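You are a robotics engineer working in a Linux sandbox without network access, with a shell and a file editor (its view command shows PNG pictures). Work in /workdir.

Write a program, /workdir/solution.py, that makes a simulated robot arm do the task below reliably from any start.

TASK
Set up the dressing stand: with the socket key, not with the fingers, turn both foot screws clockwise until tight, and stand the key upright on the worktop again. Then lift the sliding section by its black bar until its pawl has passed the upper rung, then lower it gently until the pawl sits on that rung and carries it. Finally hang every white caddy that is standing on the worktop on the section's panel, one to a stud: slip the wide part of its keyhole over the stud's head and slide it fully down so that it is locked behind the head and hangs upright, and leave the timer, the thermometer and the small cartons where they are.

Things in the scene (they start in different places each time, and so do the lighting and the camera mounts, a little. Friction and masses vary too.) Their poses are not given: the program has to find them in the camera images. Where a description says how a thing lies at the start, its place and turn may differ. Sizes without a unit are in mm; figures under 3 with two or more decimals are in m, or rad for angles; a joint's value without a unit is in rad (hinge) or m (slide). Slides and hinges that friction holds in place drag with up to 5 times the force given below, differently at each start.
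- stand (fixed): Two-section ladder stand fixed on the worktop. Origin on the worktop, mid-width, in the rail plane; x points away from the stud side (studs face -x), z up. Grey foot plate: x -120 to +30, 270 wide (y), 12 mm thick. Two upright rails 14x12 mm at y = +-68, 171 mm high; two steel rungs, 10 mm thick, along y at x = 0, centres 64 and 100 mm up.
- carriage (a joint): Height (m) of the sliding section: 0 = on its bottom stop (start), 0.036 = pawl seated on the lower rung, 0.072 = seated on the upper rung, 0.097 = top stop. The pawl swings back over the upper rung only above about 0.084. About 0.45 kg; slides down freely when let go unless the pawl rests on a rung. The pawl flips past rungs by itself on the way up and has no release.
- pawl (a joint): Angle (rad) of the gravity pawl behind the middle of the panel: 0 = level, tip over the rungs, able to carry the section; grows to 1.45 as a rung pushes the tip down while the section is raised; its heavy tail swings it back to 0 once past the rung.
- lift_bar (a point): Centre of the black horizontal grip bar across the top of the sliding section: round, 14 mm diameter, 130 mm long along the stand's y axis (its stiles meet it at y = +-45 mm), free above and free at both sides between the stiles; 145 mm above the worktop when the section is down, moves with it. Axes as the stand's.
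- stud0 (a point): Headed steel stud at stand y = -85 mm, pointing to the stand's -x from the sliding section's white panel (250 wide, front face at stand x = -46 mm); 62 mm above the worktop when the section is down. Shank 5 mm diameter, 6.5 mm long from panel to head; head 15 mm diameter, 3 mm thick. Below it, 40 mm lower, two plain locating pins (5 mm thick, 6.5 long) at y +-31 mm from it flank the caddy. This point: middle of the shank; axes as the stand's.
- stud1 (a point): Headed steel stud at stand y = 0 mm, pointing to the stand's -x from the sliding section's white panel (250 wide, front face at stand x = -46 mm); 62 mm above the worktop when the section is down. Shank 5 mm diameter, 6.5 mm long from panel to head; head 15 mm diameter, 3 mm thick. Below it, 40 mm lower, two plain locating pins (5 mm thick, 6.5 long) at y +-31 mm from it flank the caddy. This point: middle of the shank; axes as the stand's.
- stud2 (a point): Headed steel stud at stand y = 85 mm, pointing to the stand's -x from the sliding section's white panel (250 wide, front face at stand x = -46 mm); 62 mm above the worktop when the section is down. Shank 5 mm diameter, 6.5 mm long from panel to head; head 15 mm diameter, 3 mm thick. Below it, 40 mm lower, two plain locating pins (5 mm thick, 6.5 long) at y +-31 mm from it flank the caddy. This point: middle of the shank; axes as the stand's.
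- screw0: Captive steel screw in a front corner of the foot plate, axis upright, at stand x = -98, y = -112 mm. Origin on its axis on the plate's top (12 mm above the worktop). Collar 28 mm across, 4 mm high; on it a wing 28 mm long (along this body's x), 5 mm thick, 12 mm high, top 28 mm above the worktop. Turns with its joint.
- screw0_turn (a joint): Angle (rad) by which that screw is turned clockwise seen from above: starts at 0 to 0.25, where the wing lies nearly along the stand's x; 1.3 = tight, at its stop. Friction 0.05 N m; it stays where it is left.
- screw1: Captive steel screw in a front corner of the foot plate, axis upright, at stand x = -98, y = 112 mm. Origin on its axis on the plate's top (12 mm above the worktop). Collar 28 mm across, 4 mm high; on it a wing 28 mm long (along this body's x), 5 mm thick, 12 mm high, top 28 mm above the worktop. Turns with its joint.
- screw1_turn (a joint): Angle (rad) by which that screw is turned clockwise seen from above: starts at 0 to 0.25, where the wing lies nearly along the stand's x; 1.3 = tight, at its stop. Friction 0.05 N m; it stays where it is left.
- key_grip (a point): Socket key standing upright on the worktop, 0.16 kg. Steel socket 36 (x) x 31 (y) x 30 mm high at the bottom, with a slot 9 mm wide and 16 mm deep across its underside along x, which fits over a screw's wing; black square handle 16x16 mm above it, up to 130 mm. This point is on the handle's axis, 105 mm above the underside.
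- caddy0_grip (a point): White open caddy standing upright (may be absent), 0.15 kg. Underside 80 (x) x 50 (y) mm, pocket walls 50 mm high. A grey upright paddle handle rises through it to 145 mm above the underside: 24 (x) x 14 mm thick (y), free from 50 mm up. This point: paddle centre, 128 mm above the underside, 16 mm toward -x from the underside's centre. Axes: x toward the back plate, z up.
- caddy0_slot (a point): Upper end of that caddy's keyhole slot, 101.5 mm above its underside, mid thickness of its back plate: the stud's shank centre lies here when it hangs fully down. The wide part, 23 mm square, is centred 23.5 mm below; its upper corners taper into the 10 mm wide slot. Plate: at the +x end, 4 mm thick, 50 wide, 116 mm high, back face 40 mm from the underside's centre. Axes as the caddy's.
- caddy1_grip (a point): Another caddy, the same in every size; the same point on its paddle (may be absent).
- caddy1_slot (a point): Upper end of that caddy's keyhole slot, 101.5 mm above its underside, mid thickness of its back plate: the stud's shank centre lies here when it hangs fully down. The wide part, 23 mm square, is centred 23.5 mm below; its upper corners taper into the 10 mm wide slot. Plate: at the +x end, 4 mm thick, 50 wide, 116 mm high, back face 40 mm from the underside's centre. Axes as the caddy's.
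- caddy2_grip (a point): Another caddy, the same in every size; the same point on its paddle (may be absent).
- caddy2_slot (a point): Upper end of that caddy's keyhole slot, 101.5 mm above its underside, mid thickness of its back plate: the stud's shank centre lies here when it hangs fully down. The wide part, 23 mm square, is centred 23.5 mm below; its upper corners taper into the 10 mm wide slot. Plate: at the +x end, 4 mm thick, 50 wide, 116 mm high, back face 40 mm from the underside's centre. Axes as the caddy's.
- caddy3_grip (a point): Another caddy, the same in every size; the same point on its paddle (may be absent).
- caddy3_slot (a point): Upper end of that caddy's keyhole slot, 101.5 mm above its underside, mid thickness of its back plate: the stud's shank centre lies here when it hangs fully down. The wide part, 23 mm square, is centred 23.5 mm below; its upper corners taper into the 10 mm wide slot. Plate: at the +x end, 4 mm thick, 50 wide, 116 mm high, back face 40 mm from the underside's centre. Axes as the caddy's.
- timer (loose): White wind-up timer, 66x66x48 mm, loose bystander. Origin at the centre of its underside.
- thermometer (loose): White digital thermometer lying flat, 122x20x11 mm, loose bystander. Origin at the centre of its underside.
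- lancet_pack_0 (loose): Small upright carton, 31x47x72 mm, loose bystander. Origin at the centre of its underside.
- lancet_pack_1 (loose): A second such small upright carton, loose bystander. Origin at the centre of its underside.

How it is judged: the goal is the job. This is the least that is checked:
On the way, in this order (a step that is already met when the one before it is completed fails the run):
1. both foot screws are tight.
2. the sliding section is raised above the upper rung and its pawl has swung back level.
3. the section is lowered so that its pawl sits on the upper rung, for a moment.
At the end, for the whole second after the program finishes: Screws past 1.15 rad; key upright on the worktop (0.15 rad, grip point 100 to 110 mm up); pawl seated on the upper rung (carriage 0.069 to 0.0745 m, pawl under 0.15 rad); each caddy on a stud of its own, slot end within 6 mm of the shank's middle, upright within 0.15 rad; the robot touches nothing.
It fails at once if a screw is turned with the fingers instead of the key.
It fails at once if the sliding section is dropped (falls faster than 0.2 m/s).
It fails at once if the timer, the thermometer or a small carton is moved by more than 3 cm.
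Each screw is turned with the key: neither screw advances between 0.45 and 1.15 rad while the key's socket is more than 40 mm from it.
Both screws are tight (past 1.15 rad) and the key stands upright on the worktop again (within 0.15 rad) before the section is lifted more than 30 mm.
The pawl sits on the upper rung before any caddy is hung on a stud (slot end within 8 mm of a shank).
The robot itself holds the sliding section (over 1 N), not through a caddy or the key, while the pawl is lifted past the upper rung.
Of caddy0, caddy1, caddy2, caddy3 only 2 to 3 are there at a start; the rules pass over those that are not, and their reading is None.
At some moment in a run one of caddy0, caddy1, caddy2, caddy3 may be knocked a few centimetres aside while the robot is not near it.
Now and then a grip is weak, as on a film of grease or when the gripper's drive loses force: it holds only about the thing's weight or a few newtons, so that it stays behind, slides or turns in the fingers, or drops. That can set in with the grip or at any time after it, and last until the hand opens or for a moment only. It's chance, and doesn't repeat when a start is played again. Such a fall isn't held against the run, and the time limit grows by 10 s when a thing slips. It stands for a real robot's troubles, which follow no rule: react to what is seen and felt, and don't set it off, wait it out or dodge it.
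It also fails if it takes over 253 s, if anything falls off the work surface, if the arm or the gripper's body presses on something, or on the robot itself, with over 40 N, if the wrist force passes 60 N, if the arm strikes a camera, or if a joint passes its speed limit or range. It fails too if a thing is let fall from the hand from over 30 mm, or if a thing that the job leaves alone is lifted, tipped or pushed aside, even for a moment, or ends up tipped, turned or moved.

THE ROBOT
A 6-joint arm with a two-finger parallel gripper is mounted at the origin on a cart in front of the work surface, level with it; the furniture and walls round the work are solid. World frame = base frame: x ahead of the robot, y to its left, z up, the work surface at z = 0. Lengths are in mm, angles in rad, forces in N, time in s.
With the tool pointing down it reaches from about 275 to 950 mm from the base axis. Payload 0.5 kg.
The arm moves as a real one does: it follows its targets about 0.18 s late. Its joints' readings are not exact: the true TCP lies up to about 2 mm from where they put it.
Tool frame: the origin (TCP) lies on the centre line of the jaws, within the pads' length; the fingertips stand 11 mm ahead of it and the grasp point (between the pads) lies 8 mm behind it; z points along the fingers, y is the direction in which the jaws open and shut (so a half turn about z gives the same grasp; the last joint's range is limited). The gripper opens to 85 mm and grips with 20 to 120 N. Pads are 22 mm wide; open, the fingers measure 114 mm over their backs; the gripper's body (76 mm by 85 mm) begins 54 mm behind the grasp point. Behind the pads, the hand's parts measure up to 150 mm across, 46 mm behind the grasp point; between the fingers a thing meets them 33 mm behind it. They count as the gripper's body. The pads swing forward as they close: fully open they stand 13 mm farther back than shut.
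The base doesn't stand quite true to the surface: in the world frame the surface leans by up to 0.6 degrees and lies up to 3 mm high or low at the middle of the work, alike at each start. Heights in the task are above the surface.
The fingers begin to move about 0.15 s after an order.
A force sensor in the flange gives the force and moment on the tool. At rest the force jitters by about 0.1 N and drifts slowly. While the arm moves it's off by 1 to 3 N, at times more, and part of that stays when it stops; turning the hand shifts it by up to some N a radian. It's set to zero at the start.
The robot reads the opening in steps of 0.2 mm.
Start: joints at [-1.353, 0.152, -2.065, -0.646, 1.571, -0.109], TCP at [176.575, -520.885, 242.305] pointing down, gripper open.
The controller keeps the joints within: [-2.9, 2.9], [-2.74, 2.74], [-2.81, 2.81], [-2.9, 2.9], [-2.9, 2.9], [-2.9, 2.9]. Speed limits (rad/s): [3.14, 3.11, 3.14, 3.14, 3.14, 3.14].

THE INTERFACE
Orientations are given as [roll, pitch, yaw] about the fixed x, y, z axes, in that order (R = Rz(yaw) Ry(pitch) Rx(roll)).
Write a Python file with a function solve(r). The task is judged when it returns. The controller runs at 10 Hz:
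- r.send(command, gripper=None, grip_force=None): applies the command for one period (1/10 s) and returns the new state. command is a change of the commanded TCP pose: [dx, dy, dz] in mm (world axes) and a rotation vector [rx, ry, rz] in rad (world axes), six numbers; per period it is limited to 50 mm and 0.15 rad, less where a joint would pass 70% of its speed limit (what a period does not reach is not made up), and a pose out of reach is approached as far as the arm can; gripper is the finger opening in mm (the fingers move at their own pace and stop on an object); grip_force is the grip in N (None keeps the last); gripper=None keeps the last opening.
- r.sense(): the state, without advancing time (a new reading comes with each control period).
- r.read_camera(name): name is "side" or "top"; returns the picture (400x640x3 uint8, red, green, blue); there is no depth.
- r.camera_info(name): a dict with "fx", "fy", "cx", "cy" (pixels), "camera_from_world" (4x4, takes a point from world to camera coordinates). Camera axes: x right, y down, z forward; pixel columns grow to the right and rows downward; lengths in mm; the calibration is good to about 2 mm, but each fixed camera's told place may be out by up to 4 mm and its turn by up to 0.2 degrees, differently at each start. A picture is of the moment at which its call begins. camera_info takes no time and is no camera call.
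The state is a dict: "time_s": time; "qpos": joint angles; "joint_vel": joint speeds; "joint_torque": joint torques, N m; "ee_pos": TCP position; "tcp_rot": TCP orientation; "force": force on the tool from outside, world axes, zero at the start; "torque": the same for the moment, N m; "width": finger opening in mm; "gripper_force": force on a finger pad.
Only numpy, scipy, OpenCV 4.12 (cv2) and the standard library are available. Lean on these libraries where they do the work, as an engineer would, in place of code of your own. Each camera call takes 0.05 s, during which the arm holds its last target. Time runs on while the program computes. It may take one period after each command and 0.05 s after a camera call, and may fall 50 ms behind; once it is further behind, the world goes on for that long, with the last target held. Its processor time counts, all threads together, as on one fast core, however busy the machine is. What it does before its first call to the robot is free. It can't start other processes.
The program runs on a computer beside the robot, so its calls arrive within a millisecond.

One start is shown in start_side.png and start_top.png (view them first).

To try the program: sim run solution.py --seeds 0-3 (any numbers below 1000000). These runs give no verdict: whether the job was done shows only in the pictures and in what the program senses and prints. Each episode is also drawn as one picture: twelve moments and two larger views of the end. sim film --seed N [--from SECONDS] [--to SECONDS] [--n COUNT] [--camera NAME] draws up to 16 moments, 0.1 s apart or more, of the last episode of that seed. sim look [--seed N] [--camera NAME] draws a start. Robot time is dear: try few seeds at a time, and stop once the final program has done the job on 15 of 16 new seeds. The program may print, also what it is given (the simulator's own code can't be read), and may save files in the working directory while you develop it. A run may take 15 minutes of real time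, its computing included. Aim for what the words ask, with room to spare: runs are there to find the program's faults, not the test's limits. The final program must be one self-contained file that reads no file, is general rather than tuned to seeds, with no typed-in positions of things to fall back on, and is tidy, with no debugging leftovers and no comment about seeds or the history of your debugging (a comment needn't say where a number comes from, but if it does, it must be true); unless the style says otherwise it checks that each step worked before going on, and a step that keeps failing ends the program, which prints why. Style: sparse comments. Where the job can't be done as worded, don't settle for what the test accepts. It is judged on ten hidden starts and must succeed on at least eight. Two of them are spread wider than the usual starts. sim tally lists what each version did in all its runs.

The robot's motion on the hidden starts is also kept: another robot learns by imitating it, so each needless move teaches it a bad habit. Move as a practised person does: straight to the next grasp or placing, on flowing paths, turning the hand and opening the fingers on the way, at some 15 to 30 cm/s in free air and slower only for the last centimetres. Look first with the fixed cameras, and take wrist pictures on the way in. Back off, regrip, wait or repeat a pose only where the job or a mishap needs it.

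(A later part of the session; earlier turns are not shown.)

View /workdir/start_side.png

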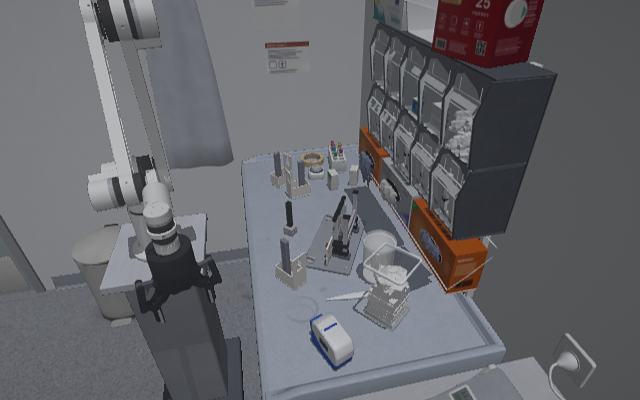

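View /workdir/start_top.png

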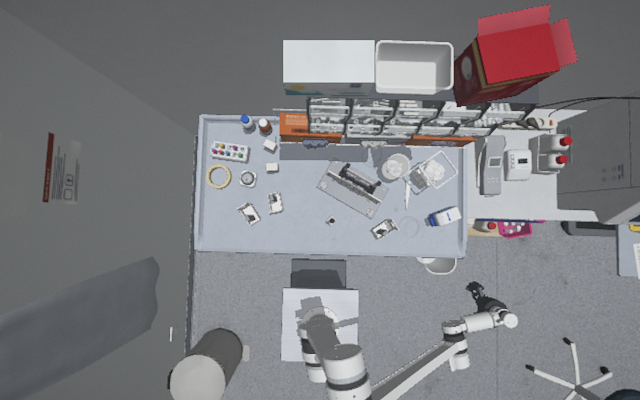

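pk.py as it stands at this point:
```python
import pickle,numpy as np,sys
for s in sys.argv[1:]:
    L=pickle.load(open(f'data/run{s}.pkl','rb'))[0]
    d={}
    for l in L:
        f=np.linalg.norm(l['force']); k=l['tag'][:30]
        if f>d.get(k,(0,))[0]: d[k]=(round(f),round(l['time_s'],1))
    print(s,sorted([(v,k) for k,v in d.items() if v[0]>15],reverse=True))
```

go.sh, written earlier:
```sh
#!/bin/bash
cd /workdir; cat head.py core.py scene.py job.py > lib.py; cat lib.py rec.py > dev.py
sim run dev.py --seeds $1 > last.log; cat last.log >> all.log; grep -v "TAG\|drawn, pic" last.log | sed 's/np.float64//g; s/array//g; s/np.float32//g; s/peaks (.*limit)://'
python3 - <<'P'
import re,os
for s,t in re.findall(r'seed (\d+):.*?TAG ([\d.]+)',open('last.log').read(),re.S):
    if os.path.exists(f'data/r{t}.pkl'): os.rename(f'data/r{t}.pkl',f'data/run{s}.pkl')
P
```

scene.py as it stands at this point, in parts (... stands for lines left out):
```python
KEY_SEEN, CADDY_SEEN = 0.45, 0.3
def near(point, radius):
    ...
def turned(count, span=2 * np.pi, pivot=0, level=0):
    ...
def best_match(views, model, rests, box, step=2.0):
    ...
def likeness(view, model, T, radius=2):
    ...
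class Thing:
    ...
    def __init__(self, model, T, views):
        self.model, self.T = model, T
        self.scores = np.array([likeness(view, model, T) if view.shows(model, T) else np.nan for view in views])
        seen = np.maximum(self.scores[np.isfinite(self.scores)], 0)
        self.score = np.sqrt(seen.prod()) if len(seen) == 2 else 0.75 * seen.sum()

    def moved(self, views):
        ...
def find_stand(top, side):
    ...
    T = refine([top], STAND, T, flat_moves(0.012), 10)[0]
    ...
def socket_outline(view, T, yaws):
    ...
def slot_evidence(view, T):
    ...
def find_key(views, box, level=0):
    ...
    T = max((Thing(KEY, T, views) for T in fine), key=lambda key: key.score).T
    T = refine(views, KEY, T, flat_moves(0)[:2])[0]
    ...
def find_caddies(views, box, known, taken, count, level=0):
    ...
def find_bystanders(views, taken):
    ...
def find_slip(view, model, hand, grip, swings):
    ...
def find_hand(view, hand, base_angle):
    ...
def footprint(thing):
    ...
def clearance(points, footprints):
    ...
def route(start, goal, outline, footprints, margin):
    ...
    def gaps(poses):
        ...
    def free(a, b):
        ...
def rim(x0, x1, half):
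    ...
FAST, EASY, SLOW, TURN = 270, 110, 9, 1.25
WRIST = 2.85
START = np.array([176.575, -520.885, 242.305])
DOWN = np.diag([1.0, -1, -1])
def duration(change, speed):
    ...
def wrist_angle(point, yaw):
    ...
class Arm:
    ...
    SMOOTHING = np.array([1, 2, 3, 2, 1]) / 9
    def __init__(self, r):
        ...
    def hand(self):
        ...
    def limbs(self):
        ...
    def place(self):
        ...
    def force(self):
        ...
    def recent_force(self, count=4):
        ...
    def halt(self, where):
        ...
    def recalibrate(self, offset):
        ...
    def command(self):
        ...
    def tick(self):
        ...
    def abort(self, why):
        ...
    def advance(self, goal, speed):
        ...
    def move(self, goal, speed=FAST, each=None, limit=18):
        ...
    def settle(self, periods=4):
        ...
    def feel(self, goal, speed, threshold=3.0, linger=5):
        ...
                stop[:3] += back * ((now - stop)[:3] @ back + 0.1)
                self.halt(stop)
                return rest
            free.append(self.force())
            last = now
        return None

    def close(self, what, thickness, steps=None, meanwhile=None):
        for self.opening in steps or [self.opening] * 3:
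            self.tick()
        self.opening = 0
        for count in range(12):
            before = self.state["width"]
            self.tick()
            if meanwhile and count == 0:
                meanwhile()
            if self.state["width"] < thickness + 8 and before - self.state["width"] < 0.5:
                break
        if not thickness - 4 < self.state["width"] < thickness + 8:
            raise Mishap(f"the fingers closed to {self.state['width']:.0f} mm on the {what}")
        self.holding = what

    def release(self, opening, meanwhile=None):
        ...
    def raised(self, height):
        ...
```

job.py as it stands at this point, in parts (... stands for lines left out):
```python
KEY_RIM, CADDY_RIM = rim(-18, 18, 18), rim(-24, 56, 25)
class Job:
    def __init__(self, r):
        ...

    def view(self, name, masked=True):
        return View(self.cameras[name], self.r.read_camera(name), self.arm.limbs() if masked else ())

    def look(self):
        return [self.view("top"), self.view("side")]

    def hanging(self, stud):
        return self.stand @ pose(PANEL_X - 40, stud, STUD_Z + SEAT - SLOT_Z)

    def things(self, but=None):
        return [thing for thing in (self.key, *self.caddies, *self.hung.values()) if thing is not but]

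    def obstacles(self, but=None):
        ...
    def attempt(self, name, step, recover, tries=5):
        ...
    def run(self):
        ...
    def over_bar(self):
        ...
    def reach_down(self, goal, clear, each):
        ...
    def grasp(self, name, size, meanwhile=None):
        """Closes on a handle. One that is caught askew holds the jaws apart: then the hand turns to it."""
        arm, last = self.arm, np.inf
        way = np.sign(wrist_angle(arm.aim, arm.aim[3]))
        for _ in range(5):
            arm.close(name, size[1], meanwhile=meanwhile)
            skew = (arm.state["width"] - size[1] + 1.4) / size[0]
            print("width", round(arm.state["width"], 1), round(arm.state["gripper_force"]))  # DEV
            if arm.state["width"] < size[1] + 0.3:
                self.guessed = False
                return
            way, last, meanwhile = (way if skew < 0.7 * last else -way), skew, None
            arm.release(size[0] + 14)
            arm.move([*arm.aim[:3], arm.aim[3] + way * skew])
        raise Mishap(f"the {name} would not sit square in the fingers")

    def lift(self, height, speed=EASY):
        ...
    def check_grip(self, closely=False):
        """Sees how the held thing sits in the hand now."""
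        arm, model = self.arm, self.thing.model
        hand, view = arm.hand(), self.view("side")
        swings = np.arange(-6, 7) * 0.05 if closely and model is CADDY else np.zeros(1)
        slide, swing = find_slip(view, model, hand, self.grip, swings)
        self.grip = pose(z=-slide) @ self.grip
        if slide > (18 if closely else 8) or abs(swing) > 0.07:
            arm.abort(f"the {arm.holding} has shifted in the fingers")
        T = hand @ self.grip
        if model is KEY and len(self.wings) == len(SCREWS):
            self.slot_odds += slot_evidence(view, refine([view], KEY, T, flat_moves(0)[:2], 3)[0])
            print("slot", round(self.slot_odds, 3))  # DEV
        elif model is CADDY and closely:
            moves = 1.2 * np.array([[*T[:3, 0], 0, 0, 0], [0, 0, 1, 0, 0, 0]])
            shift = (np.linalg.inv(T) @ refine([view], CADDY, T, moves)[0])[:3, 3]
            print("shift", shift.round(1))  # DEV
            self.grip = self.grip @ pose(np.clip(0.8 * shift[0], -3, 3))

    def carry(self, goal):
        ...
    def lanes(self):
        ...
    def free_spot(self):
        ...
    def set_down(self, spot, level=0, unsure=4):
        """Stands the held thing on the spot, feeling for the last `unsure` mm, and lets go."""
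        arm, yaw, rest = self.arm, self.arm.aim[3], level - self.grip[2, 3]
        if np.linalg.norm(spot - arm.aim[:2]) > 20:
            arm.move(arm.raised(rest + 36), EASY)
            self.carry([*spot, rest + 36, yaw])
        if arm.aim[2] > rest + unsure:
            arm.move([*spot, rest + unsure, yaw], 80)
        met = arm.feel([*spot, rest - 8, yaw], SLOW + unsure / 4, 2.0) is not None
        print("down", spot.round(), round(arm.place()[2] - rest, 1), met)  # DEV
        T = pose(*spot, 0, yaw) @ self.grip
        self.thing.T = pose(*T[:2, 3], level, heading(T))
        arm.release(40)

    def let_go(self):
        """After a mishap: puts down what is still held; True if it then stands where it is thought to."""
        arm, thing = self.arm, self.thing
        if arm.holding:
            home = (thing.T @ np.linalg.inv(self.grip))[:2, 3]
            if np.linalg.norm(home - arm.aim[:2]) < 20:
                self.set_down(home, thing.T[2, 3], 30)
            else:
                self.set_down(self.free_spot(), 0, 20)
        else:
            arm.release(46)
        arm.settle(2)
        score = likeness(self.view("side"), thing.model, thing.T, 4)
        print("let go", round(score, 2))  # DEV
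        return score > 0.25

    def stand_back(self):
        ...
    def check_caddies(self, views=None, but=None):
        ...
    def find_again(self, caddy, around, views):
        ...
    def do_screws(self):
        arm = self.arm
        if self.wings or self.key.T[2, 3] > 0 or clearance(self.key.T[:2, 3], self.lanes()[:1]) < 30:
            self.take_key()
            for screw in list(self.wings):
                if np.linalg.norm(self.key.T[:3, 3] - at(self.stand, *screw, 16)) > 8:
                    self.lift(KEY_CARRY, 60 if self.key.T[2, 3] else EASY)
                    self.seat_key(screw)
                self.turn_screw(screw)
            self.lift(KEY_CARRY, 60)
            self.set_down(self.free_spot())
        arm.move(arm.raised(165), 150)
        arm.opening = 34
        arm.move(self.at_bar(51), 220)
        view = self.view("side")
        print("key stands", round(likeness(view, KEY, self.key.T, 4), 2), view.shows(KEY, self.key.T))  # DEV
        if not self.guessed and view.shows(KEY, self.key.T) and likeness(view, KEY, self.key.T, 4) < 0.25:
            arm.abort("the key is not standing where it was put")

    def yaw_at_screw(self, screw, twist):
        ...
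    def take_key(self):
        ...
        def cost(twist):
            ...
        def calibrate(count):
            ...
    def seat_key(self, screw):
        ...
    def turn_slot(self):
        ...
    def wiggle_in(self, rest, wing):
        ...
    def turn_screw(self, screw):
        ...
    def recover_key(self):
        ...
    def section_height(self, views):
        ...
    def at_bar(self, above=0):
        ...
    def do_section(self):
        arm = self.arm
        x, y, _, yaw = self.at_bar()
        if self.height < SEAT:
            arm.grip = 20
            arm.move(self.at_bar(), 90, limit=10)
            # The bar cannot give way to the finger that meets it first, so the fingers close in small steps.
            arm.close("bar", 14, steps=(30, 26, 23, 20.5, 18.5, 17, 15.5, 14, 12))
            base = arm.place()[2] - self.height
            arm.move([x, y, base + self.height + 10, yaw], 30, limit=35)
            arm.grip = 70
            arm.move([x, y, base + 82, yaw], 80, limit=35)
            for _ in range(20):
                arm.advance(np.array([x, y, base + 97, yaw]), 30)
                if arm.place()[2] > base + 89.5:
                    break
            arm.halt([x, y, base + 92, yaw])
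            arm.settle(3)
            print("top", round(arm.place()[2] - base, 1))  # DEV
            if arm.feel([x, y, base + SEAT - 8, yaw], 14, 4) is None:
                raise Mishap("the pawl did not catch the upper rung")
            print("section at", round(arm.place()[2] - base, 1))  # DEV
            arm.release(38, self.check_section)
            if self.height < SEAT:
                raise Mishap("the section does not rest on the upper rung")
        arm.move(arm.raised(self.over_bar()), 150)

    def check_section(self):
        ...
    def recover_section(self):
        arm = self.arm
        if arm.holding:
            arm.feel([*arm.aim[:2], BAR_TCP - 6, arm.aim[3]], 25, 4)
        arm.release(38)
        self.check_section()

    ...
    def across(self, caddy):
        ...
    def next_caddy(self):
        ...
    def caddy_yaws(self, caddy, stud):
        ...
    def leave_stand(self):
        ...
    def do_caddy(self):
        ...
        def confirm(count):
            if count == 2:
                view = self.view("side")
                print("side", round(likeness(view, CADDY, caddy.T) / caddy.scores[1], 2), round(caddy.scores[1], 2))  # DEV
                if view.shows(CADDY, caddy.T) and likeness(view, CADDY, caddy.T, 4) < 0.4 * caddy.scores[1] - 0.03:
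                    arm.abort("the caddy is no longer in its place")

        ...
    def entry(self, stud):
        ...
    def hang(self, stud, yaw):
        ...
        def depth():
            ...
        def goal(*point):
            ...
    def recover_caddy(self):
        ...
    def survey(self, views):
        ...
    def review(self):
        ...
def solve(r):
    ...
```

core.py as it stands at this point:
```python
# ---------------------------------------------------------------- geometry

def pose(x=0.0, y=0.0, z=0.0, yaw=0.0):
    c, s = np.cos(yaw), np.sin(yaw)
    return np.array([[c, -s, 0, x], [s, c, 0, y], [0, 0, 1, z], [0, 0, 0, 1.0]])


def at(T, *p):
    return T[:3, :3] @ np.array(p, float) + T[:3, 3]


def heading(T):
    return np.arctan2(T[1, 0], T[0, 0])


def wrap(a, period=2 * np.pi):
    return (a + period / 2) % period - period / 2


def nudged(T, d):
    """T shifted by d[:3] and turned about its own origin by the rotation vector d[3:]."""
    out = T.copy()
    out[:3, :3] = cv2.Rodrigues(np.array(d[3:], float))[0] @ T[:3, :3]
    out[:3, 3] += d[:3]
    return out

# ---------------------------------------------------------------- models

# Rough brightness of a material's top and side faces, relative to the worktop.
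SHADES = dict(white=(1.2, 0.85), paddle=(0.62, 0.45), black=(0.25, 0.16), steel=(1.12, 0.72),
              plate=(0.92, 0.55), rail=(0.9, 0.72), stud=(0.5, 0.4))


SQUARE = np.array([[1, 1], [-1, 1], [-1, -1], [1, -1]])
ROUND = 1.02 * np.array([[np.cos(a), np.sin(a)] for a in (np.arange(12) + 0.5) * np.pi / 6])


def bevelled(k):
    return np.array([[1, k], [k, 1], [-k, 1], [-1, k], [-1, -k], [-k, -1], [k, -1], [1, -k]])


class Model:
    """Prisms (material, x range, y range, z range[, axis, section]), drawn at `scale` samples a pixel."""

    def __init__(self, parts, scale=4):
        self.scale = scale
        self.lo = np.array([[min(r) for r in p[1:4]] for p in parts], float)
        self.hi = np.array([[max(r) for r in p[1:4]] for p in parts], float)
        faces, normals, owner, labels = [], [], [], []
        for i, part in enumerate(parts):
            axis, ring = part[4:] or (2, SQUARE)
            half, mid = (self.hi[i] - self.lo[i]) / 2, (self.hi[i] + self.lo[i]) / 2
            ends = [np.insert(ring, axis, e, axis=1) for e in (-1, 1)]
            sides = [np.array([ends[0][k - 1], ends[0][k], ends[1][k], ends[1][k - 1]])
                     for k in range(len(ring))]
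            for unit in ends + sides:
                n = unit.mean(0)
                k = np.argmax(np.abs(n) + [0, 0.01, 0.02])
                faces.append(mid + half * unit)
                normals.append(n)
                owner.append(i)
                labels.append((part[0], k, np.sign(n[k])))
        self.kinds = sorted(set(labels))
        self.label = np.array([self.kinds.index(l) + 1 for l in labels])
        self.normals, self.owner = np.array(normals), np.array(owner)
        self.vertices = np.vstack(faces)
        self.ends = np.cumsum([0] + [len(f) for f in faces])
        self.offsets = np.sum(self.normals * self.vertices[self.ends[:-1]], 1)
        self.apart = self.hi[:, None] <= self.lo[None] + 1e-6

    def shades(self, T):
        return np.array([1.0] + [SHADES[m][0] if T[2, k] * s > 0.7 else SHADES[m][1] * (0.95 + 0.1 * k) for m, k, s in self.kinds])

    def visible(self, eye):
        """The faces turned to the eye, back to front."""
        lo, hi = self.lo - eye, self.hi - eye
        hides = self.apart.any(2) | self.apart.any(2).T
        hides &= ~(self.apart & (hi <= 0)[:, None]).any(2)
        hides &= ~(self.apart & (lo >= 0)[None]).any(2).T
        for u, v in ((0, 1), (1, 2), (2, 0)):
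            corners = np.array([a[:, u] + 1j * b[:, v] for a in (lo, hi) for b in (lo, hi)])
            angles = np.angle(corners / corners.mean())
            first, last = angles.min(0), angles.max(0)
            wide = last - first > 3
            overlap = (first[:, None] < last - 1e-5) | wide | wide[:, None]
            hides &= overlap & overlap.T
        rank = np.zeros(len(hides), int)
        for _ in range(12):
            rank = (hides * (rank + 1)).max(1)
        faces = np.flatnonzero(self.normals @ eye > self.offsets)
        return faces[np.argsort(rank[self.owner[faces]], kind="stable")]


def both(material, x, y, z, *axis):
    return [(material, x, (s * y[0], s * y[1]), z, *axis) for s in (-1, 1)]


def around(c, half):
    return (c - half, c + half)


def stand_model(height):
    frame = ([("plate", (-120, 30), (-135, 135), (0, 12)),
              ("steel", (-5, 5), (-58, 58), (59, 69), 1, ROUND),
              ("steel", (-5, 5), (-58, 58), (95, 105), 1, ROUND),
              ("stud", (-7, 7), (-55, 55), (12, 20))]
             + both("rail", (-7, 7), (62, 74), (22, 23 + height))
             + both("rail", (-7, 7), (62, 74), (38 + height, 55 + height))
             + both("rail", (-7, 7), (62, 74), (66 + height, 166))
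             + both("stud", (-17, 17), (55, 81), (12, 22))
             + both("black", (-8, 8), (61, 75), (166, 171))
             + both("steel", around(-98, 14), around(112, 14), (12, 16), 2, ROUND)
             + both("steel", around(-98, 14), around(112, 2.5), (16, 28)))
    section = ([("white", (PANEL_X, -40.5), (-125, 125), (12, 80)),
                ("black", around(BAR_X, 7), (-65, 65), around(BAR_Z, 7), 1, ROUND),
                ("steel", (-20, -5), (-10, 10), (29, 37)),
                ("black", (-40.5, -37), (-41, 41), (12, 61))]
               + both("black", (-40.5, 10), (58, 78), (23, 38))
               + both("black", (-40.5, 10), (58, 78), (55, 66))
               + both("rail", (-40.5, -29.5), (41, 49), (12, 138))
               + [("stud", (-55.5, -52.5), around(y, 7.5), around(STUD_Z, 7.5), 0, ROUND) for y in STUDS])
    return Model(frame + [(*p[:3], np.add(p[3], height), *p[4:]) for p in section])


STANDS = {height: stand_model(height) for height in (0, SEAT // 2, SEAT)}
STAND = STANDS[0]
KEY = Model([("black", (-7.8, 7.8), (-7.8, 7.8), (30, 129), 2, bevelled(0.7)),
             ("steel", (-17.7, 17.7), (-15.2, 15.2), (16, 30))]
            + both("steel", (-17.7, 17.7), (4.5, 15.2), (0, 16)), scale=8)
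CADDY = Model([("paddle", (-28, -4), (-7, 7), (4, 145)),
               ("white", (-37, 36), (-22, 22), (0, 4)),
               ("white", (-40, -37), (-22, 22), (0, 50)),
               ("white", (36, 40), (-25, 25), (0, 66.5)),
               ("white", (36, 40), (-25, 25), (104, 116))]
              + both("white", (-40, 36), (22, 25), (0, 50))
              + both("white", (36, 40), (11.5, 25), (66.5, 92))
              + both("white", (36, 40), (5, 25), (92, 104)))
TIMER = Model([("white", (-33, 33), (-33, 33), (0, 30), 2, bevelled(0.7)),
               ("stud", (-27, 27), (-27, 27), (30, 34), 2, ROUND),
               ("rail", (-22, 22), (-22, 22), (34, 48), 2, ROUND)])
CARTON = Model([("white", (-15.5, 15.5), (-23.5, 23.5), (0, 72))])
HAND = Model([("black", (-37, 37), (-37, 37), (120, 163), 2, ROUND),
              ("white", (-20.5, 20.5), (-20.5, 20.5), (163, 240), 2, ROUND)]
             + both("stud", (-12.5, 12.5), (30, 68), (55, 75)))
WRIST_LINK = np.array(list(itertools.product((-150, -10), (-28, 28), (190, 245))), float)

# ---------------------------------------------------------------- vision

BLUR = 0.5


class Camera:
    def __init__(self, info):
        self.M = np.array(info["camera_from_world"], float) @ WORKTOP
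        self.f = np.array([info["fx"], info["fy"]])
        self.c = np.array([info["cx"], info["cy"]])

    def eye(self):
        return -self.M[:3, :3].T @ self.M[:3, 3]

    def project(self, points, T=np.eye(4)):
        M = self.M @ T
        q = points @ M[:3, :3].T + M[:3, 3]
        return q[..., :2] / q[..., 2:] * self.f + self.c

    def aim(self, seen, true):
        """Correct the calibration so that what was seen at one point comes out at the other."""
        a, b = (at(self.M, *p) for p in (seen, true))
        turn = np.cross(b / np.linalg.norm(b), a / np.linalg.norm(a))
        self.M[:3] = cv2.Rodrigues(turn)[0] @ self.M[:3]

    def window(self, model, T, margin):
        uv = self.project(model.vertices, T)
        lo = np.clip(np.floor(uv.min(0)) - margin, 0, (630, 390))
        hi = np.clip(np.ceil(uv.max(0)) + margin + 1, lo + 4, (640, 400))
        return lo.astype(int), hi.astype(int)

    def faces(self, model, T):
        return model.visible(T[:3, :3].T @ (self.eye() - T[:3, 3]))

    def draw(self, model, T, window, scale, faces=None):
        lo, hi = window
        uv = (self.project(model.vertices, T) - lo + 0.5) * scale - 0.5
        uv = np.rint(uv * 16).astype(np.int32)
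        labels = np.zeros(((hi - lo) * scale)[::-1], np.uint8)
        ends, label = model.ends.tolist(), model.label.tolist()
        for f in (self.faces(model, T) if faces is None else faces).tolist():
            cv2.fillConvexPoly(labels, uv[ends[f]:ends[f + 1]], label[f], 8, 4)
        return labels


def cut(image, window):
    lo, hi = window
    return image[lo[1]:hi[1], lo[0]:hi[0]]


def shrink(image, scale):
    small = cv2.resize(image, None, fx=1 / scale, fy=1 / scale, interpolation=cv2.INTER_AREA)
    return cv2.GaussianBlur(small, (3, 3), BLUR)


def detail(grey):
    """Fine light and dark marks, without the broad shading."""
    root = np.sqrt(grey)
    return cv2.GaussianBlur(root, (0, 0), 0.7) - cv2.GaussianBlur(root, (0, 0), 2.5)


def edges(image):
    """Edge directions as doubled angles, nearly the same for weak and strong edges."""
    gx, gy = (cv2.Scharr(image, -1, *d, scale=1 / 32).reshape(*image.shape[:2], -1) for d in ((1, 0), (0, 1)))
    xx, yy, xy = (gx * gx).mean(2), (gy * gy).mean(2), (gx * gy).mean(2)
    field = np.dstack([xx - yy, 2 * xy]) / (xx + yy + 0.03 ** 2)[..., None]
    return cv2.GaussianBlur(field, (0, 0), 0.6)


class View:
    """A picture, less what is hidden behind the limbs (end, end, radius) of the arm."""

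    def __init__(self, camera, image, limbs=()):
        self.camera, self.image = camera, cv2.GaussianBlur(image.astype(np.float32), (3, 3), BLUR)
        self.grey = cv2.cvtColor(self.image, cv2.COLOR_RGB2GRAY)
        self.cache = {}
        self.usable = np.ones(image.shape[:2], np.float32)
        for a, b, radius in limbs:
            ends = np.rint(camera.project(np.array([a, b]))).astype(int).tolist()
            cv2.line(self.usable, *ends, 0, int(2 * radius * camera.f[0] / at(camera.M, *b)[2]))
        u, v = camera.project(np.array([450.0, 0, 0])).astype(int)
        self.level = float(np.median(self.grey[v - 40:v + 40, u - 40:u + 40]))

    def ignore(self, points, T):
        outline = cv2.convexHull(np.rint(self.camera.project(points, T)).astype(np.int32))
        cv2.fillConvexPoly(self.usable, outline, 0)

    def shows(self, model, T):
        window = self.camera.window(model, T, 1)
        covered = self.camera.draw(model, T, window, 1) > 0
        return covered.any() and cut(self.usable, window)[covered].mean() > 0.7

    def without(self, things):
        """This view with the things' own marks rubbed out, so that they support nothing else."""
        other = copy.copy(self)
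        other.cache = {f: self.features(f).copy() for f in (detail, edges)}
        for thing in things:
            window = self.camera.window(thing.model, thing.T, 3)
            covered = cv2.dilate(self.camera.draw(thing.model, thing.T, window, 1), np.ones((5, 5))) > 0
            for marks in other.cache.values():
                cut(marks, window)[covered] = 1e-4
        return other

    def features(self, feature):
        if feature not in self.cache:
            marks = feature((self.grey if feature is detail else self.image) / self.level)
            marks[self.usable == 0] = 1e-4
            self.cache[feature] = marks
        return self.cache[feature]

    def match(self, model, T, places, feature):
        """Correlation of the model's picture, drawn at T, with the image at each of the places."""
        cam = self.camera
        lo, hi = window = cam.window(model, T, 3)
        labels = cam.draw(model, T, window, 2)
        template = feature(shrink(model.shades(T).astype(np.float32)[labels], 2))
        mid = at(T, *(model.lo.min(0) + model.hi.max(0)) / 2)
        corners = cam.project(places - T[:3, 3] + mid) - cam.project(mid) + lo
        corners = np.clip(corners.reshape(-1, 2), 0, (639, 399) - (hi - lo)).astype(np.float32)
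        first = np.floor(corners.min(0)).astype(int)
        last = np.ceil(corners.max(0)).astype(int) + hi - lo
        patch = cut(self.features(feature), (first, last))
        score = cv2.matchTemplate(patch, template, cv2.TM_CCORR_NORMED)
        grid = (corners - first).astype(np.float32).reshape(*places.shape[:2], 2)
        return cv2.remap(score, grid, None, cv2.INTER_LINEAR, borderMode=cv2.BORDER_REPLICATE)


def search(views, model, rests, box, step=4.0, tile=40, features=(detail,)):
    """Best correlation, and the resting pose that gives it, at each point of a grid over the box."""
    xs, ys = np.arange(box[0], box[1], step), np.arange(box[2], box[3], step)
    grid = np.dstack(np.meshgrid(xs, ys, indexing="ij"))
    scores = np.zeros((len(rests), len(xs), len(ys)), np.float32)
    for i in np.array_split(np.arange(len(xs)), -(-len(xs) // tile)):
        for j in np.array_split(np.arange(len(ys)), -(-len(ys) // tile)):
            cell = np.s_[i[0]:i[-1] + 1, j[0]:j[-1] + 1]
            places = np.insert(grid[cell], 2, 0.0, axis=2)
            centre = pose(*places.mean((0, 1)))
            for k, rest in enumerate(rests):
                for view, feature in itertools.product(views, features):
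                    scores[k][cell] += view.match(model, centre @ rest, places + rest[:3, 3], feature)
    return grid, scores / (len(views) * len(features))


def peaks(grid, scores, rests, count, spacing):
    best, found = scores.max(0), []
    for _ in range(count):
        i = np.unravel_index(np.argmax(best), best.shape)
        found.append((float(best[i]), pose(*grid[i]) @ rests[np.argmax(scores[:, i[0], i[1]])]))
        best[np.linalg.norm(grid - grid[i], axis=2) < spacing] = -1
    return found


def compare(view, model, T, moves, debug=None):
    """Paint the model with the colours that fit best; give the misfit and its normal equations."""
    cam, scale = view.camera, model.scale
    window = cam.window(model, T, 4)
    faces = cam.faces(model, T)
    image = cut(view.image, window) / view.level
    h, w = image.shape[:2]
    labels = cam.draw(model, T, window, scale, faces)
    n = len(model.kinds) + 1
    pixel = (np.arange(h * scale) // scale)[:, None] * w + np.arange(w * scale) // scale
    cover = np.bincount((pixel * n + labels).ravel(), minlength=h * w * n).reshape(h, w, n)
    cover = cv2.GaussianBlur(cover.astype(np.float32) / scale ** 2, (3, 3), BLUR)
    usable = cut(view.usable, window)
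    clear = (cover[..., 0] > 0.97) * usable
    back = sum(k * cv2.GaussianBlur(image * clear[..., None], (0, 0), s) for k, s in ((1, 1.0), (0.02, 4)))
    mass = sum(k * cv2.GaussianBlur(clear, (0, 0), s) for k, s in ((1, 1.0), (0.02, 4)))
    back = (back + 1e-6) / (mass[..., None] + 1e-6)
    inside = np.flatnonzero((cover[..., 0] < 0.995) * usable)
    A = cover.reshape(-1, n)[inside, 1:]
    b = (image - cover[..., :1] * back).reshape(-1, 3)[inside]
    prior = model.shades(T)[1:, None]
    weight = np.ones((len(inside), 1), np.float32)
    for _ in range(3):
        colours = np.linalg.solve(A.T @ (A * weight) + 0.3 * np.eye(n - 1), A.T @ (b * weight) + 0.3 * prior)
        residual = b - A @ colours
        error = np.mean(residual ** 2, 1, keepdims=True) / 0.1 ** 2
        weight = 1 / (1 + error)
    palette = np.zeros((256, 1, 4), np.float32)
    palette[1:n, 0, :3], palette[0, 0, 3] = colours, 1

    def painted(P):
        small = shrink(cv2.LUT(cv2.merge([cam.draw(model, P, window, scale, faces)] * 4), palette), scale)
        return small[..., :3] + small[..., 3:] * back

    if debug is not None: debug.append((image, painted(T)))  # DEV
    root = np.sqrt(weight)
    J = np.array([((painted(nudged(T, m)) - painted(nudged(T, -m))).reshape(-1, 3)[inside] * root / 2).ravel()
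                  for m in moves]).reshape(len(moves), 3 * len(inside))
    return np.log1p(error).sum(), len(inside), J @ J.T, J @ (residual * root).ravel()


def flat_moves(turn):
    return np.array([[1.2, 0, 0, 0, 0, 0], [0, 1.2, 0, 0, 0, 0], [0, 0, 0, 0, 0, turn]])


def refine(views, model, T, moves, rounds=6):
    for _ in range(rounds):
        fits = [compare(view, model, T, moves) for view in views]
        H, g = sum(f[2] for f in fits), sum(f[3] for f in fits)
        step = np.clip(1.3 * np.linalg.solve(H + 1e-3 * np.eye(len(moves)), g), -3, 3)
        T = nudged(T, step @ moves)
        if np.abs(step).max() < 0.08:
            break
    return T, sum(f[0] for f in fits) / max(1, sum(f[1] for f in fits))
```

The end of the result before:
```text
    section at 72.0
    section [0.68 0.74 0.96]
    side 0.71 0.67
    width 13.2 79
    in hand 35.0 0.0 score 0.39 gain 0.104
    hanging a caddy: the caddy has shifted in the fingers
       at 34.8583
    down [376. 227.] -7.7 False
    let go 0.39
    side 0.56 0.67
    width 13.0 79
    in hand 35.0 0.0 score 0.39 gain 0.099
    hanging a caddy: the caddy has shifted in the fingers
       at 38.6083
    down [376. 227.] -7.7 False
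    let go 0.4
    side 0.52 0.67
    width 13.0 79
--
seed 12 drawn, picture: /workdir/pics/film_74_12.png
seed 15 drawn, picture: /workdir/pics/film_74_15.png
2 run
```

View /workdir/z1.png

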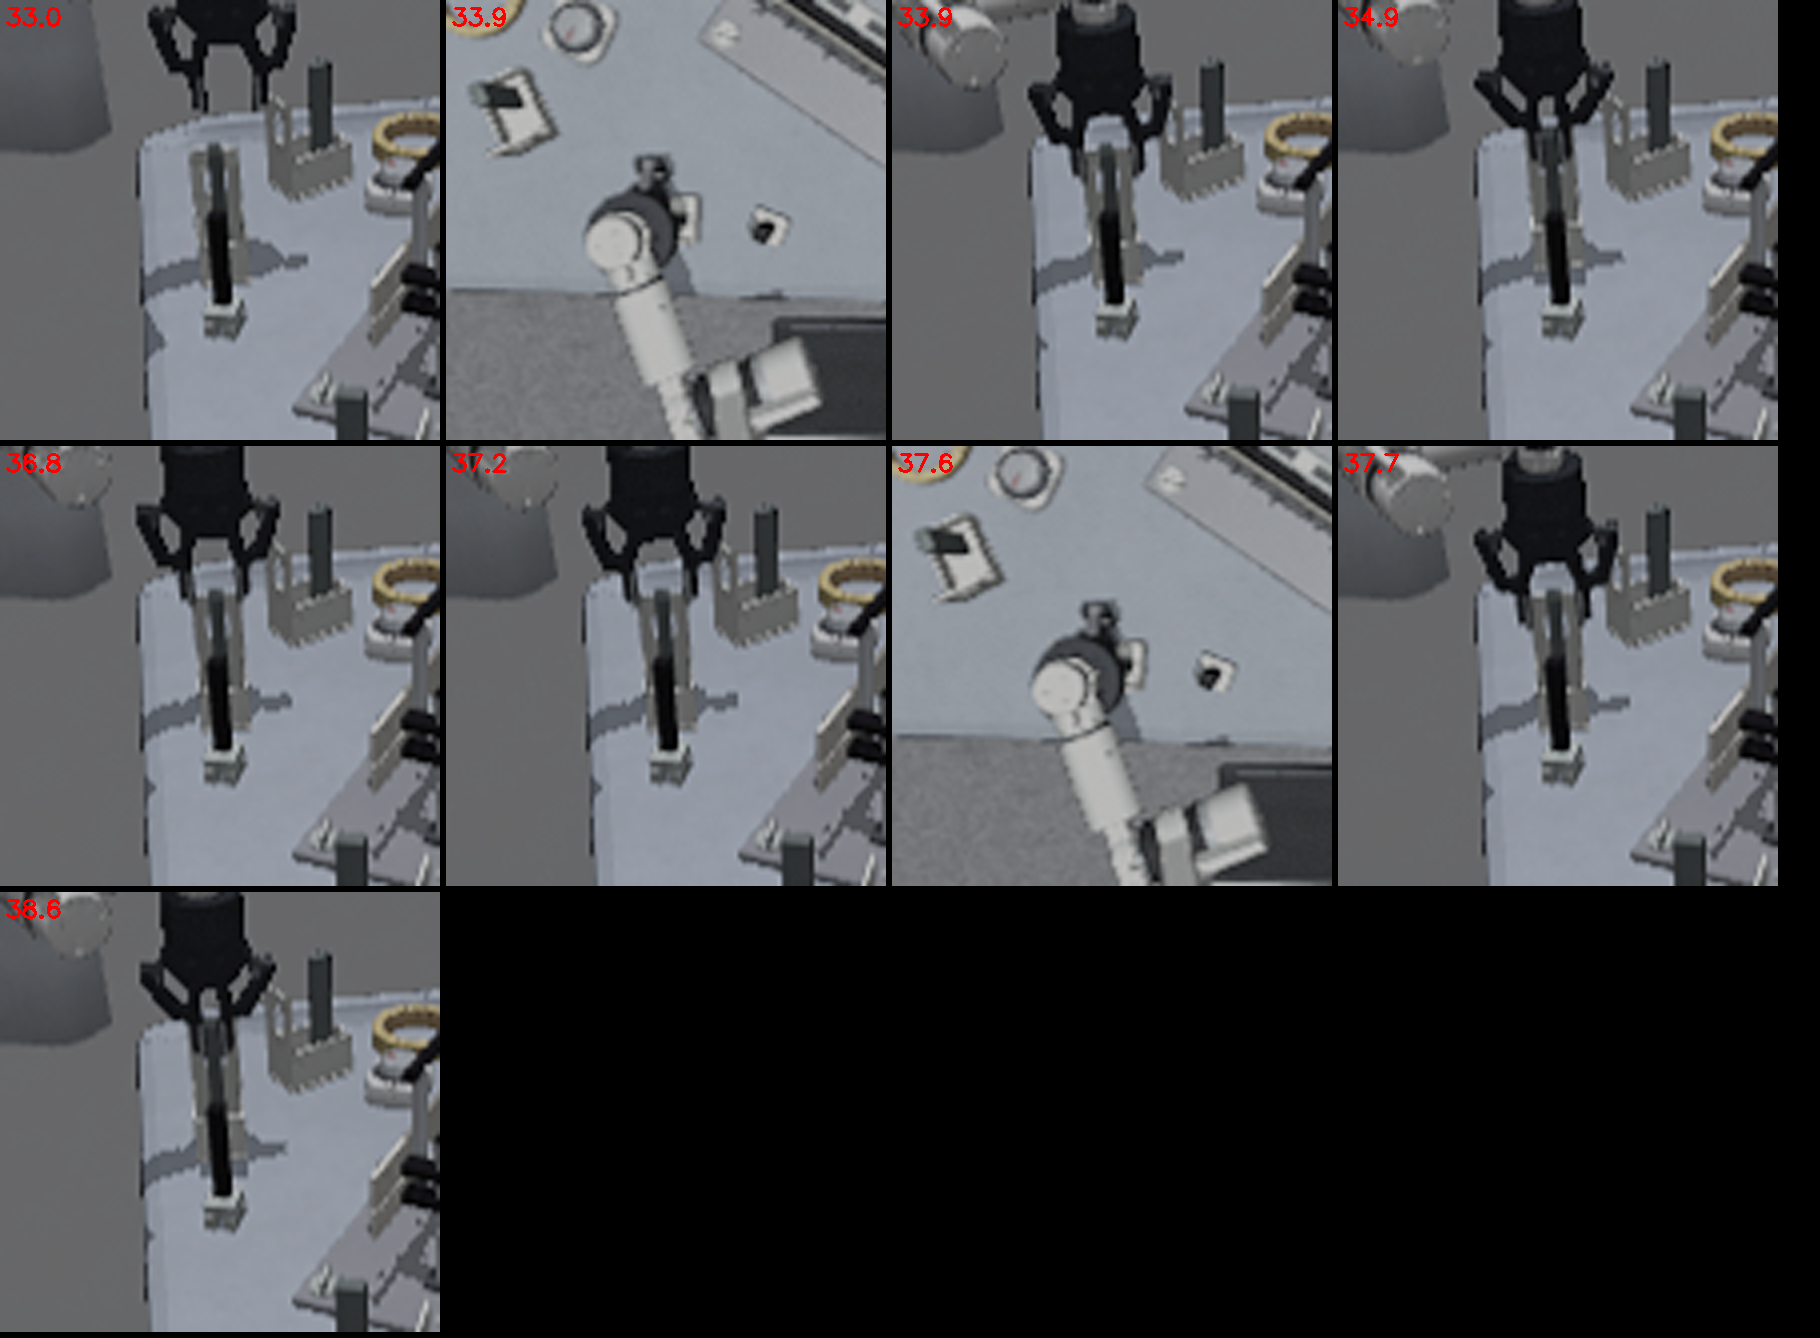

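```bash
cd /workdir; python3 - <<'E'
def sub(f,a,b):
    s=open(f).read(); assert s.count(a)==1,(f,a,s.count(a)); open(f,'w').write(s.replace(a,b))
sub('scene.py','''    def close(self, what, thickness, steps=None, meanwhile=None):
        for self.opening in steps or [self.opening] * 3:
            self.tick()
        self.opening = 0
''','''    def centre_on(self, thickness):
        """Closes in small steps round a thing that cannot give way, and yields to the finger that meets it first."""
        jaw, rest = pose(yaw=self.aim[3])[:, 1], self.recent_force()
        while self.opening > thickness - 2:
            push, gap = (self.force() - rest)[:3] @ jaw[:3], self.state["width"] - thickness
            if abs(push) > 4.5:
                self.halt(self.aim + jaw * (jaw @ (self.place() - self.aim) + np.sign(push) * np.clip(0.5 * gap, 0.3, 3)))
            self.opening -= 0.3 if abs(push) > 7 else 1.5 if self.opening < thickness + 8 else 3.5
            self.tick()

    def close(self, what, thickness, meanwhile=None):
        self.opening = 0
''')
sub('job.py','''            # The bar cannot give way to the finger that meets it first, so the fingers close in small steps.
            arm.close("bar", 14, steps=(30, 26, 23, 20.5, 18.5, 17, 15.5, 14, 12))
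            base = arm.place()[2] - self.height
''','''            arm.centre_on(14)
            arm.close("bar", 14)
            (x, y, _, yaw), base = arm.aim, arm.place()[2] - self.height
''')
sub('job.py','''        x, y, _, yaw = self.at_bar()
''','')
sub('job.py','''            arm.close(name, size[1], meanwhile=meanwhile)
''','''            arm.settle(3)
            arm.close(name, size[1], meanwhile)
''')
sub('job.py','''        if arm.holding:
            arm.feel([*arm.aim[:2], BAR_TCP - 6''','''        if arm.holding and arm.place()[2] > BAR_TCP + 3:
            arm.feel([*arm.aim[:2], BAR_TCP - 6''')
sub('core.py','''    def shows(self''','''    def covered(self, thing, grown):
        window = self.camera.window(thing.model, thing.T, 3)
        return window, cv2.dilate(self.camera.draw(thing.model, thing.T, window, 1), np.ones((grown, grown))) > 0

    def shows(self''')
sub('core.py','''            window = self.camera.window(thing.model, thing.T, 3)
            covered = cv2.dilate(self.camera.draw(thing.model, thing.T, window, 1), np.ones((5, 5))) > 0
''','''            window, covered = self.covered(thing, 5)
''')
sub('job.py','''    def hanging(self''','''    def side_view(self, T):
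        """The side picture, less the other things that stand nearer to the camera than T."""
        view = self.view("side")
        for other in self.things(self.thing):
            if at(view.camera.M, *other.T[:2, 3], 0)[2] < at(view.camera.M, *T[:2, 3], 0)[2]:
                window, covered = view.covered(other, 5)
                cut(view.usable, window)[covered] = 0
        return view

    def hanging(self''')
sub('job.py','''        hand, view = arm.hand(), self.view("side")
''','''        hand = arm.hand()
        view = self.side_view(hand)
''')
sub('job.py','''        slide, swing = find_slip(view, model, hand, self.grip, swings)
''','''        # A picture that has raised two alarms for one thing may be misleading: then touch alone decides.
        slide, swing = find_slip(view, model, hand, self.grip, swings) if self.thing.alarms < 2 else (0, 0)
''')
sub('job.py','''            arm.abort(f"the {arm.holding} has shifted''','''            self.thing.alarms += 1
            arm.abort(f"the {arm.holding} has shifted''')
sub('scene.py','self.model, self.T = model, T\n','self.model, self.T, self.alarms = model, T, 0\n')
sub('job.py','''        met = arm.feel([*spot, rest - 8, yaw], SLOW + unsure / 4, 2.0) is not None
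        print("down", spot.round(), round(arm.place()[2] - rest, 1), met)  # DEV
''','''        lowest = level + (KEY_TCP if self.thing is self.key else CADDY_TCP) - 6
        arm.feel([*spot, lowest, yaw], SLOW + unsure / 4, 2.0)
        print("down", spot.round(), round(arm.place()[2] - rest, 1))  # DEV
''')
sub('job.py','likeness(self.view("side"), thing.model','likeness(self.side_view(thing.T), thing.model')
sub('job.py','''        view = self.view("side")
        print("key stands"''','''        view = self.side_view(self.key.T)
        print("key stands"''')
sub('job.py','''                view = self.view("side")
                print("side"''','''                view = self.side_view(caddy.T)
                print("side"''')
E
./go.sh 12,15 | cut -c1-200; python3 pk.py 12 15; grep "in hand\|shift" last.log
```

```text
seed 12: ran (76.97 s, 2.82 s of it while the program computed)
   {'wrist_N': 31.54, 'joint_speed': 0.49}
    stand [593.4  35.8] -0.57 key [448.2 130.7] 0.56 0.88 [((377.0), (243.0), (1.54), (0.74)), ((409.0), (386.0), (-2.68), (0.66)), ((469.0), (-178.0), (-0.35), (0.65))]
    blocked at 27.7
    in after 0.7
    seated [-1.  -0.3] 20.7
    stop at 1.5 torque 0.41 drag 0.082
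    in hand 35.0 0.0 score 0.40 gain 0.064
    tightening the screws: the key has shifted in the fingers
       at 14.6667
    down [367. 127.] -34.5
    let go 0.39
    stop at 1.502 torque 0.58 drag 0.146
    moved [409. 386.] [(([484., 396.]), ([0.83,  nan]))]
    down [367. 127.] 0.6
    key stands 0.68 True
    detour [[454.3, 200.3, 180.0, 0.5], [472.2, 113.5, 179.5, 2.6]]
    in hand 0.0 -0.05 score 0.33 gain 0.023
    panel at [ 1.2 -0.3 -1. ] True
    slot end at [  1.2  -0.5 -23.7] True
      force dip 53.4 42.1 13.578
      force dip 53.5 3.4 13.95
      force dip 53.6 3.0 13.95
    hanging a caddy: the grip on the caddy went weak
       at 53.5833
    down [499. 403.] -5.3
    let go 0.46
    detour [[478.3, 354.0, 180.0, 1.5], [518.1, 185.0, 179.5, 2.6]]
    panel at [ 1.3 -0.1 -0.8] True
    slot end at [  1.4   0.3 -26.5] True
    detour [[380.2, -35.3, 180.0, -0.4], [426.3, 41.9, 179.5, -0.6]]
    panel at [ 0.6  0.1 -0.3] True
    slot end at [  0.6   0.2 -24.3] True
    survey []
    final {0: ([0.38, 0.23]), 85: ([0.52, 0.16]), -85: ([0.41, 0.46])} [ nan 0.71]
    Done: screws tight, key standing, section on the upper rung, 3 caddies hung.
seed 15: ran (60.88 s, 3.73 s of it while the program computed)
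   {'wrist_N': 30.72, 'joint_speed': 0.51}
    stand [631.2  21.1] 0.369 key [457.7 -76.5] 2.34 0.7 [((481.0), (275.0), (-1.28), (0.71)), ((443.0), (-216.0), (-0.33), (0.69)), ((280.0), (156.0), (-1.7), (0.14))]
    slot turned
    stop at 1.477 torque 0.75 drag 0.226
    blocked at 28.1
    in after 5.3
    seated [-0.3 -5. ] 22.0
    stop at 1.491 torque 0.63 drag 0.079
    down [361.  13.] 0.1
    key stands 0.77 True
    moved [ 443. -216.] [(([ 508., -253.]), ([0.67, 0.72]))]
    panel at [-1.5  0.2 -0.9] True
    slot end at [ -1.5   0.  -24.2] True
    in hand 0.0 -0.05 score 0.42 gain 0.030
    panel at [-1.8  0.  -1.2] True
    slot end at [ -1.9  -0.1 -25.2] True
    survey [(([279., 223.]), (0.13))]
    final {-85: ([0.48, 0.37]), 85: ([0.32, 0.48])} [ nan 0.64]
    Done: screws tight, key standing, section on the upper rung, 2 caddies hung.
2 run
12 [((33, 73.9), 'release<do_caddy'), ((25, 73.8), 'feel<hang<do_caddy'), ((18, 30.2), 'release<set_down<do_screws'), ((16, 38.2), 'release<do_section'), ((16, 34.8), 'move<do_section'), ((16, 33.7), 'centre_on<do_section')]
15 [((33, 57.1), 'release<do_caddy'), ((27, 57.0), 'feel<hang<do_caddy'), ((25, 29.6), 'release<set_down<do_screws'), ((24, 32.8), 'centre_on<do_section'), ((21, 37.6), 'release<do_section'), ((19, 33.4), 'move<do_section'), ((19, 33.3), 'close<do_section'), ((17, 37.5), 'feel<do_section'), ((17, 34.7), 'do_section'), ((17, 29.5), 'feel<set_down<do_screws')]
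    in hand 0.0 0.0 score 0.54 gain 0.000
    in hand 0.0 0.0 score 0.40 gain 0.000
    in hand 35.0 0.0 score 0.40 gain 0.064
    tightening the screws: the key has shifted in the fingers
    in hand 0.0 0.0 score 0.51 gain 0.000
    in hand -2.0 0.0 score 0.50 gain 0.000
    in hand -2.0 0.0 score 0.48 gain 0.000
    in hand 0.0 0.0 score 0.35 gain 0.000
    in hand 0.0 -0.05 score 0.33 gain 0.023
    shift [0.2 0.  0.7]
    in hand 0.0 0.0 score 0.51 gain 0.000
    in hand 0.0 -0.05 score 0.20 gain 0.006
    shift [1.5 0.  1.8]
    in hand 0.0 0.0 score 0.42 gain 0.000
    in hand 0.0 0.0 score 0.43 gain 0.000
    shift [ 0.4 -0.  -0.4]
    in hand -1.0 0.0 score 0.43 gain 0.000
    in hand 0.0 0.0 score 0.44 gain 0.000
    in hand 0.0 0.0 score 0.41 gain 0.000
    in hand -2.0 0.0 score 0.43 gain 0.000
    in hand -2.0 0.0 score 0.42 gain 0.000
    in hand 4.0 0.0 score 0.48 gain 0.001
    in hand 0.0 0.0 score 0.34 gain 0.000
    shift [-0.5  0.  -0.1]
    in hand 5.0 0.0 score 0.41 gain 0.002
    in hand 0.0 -0.05 score 0.42 gain 0.030
    shift [ 3.2 -0.   1.6]
```

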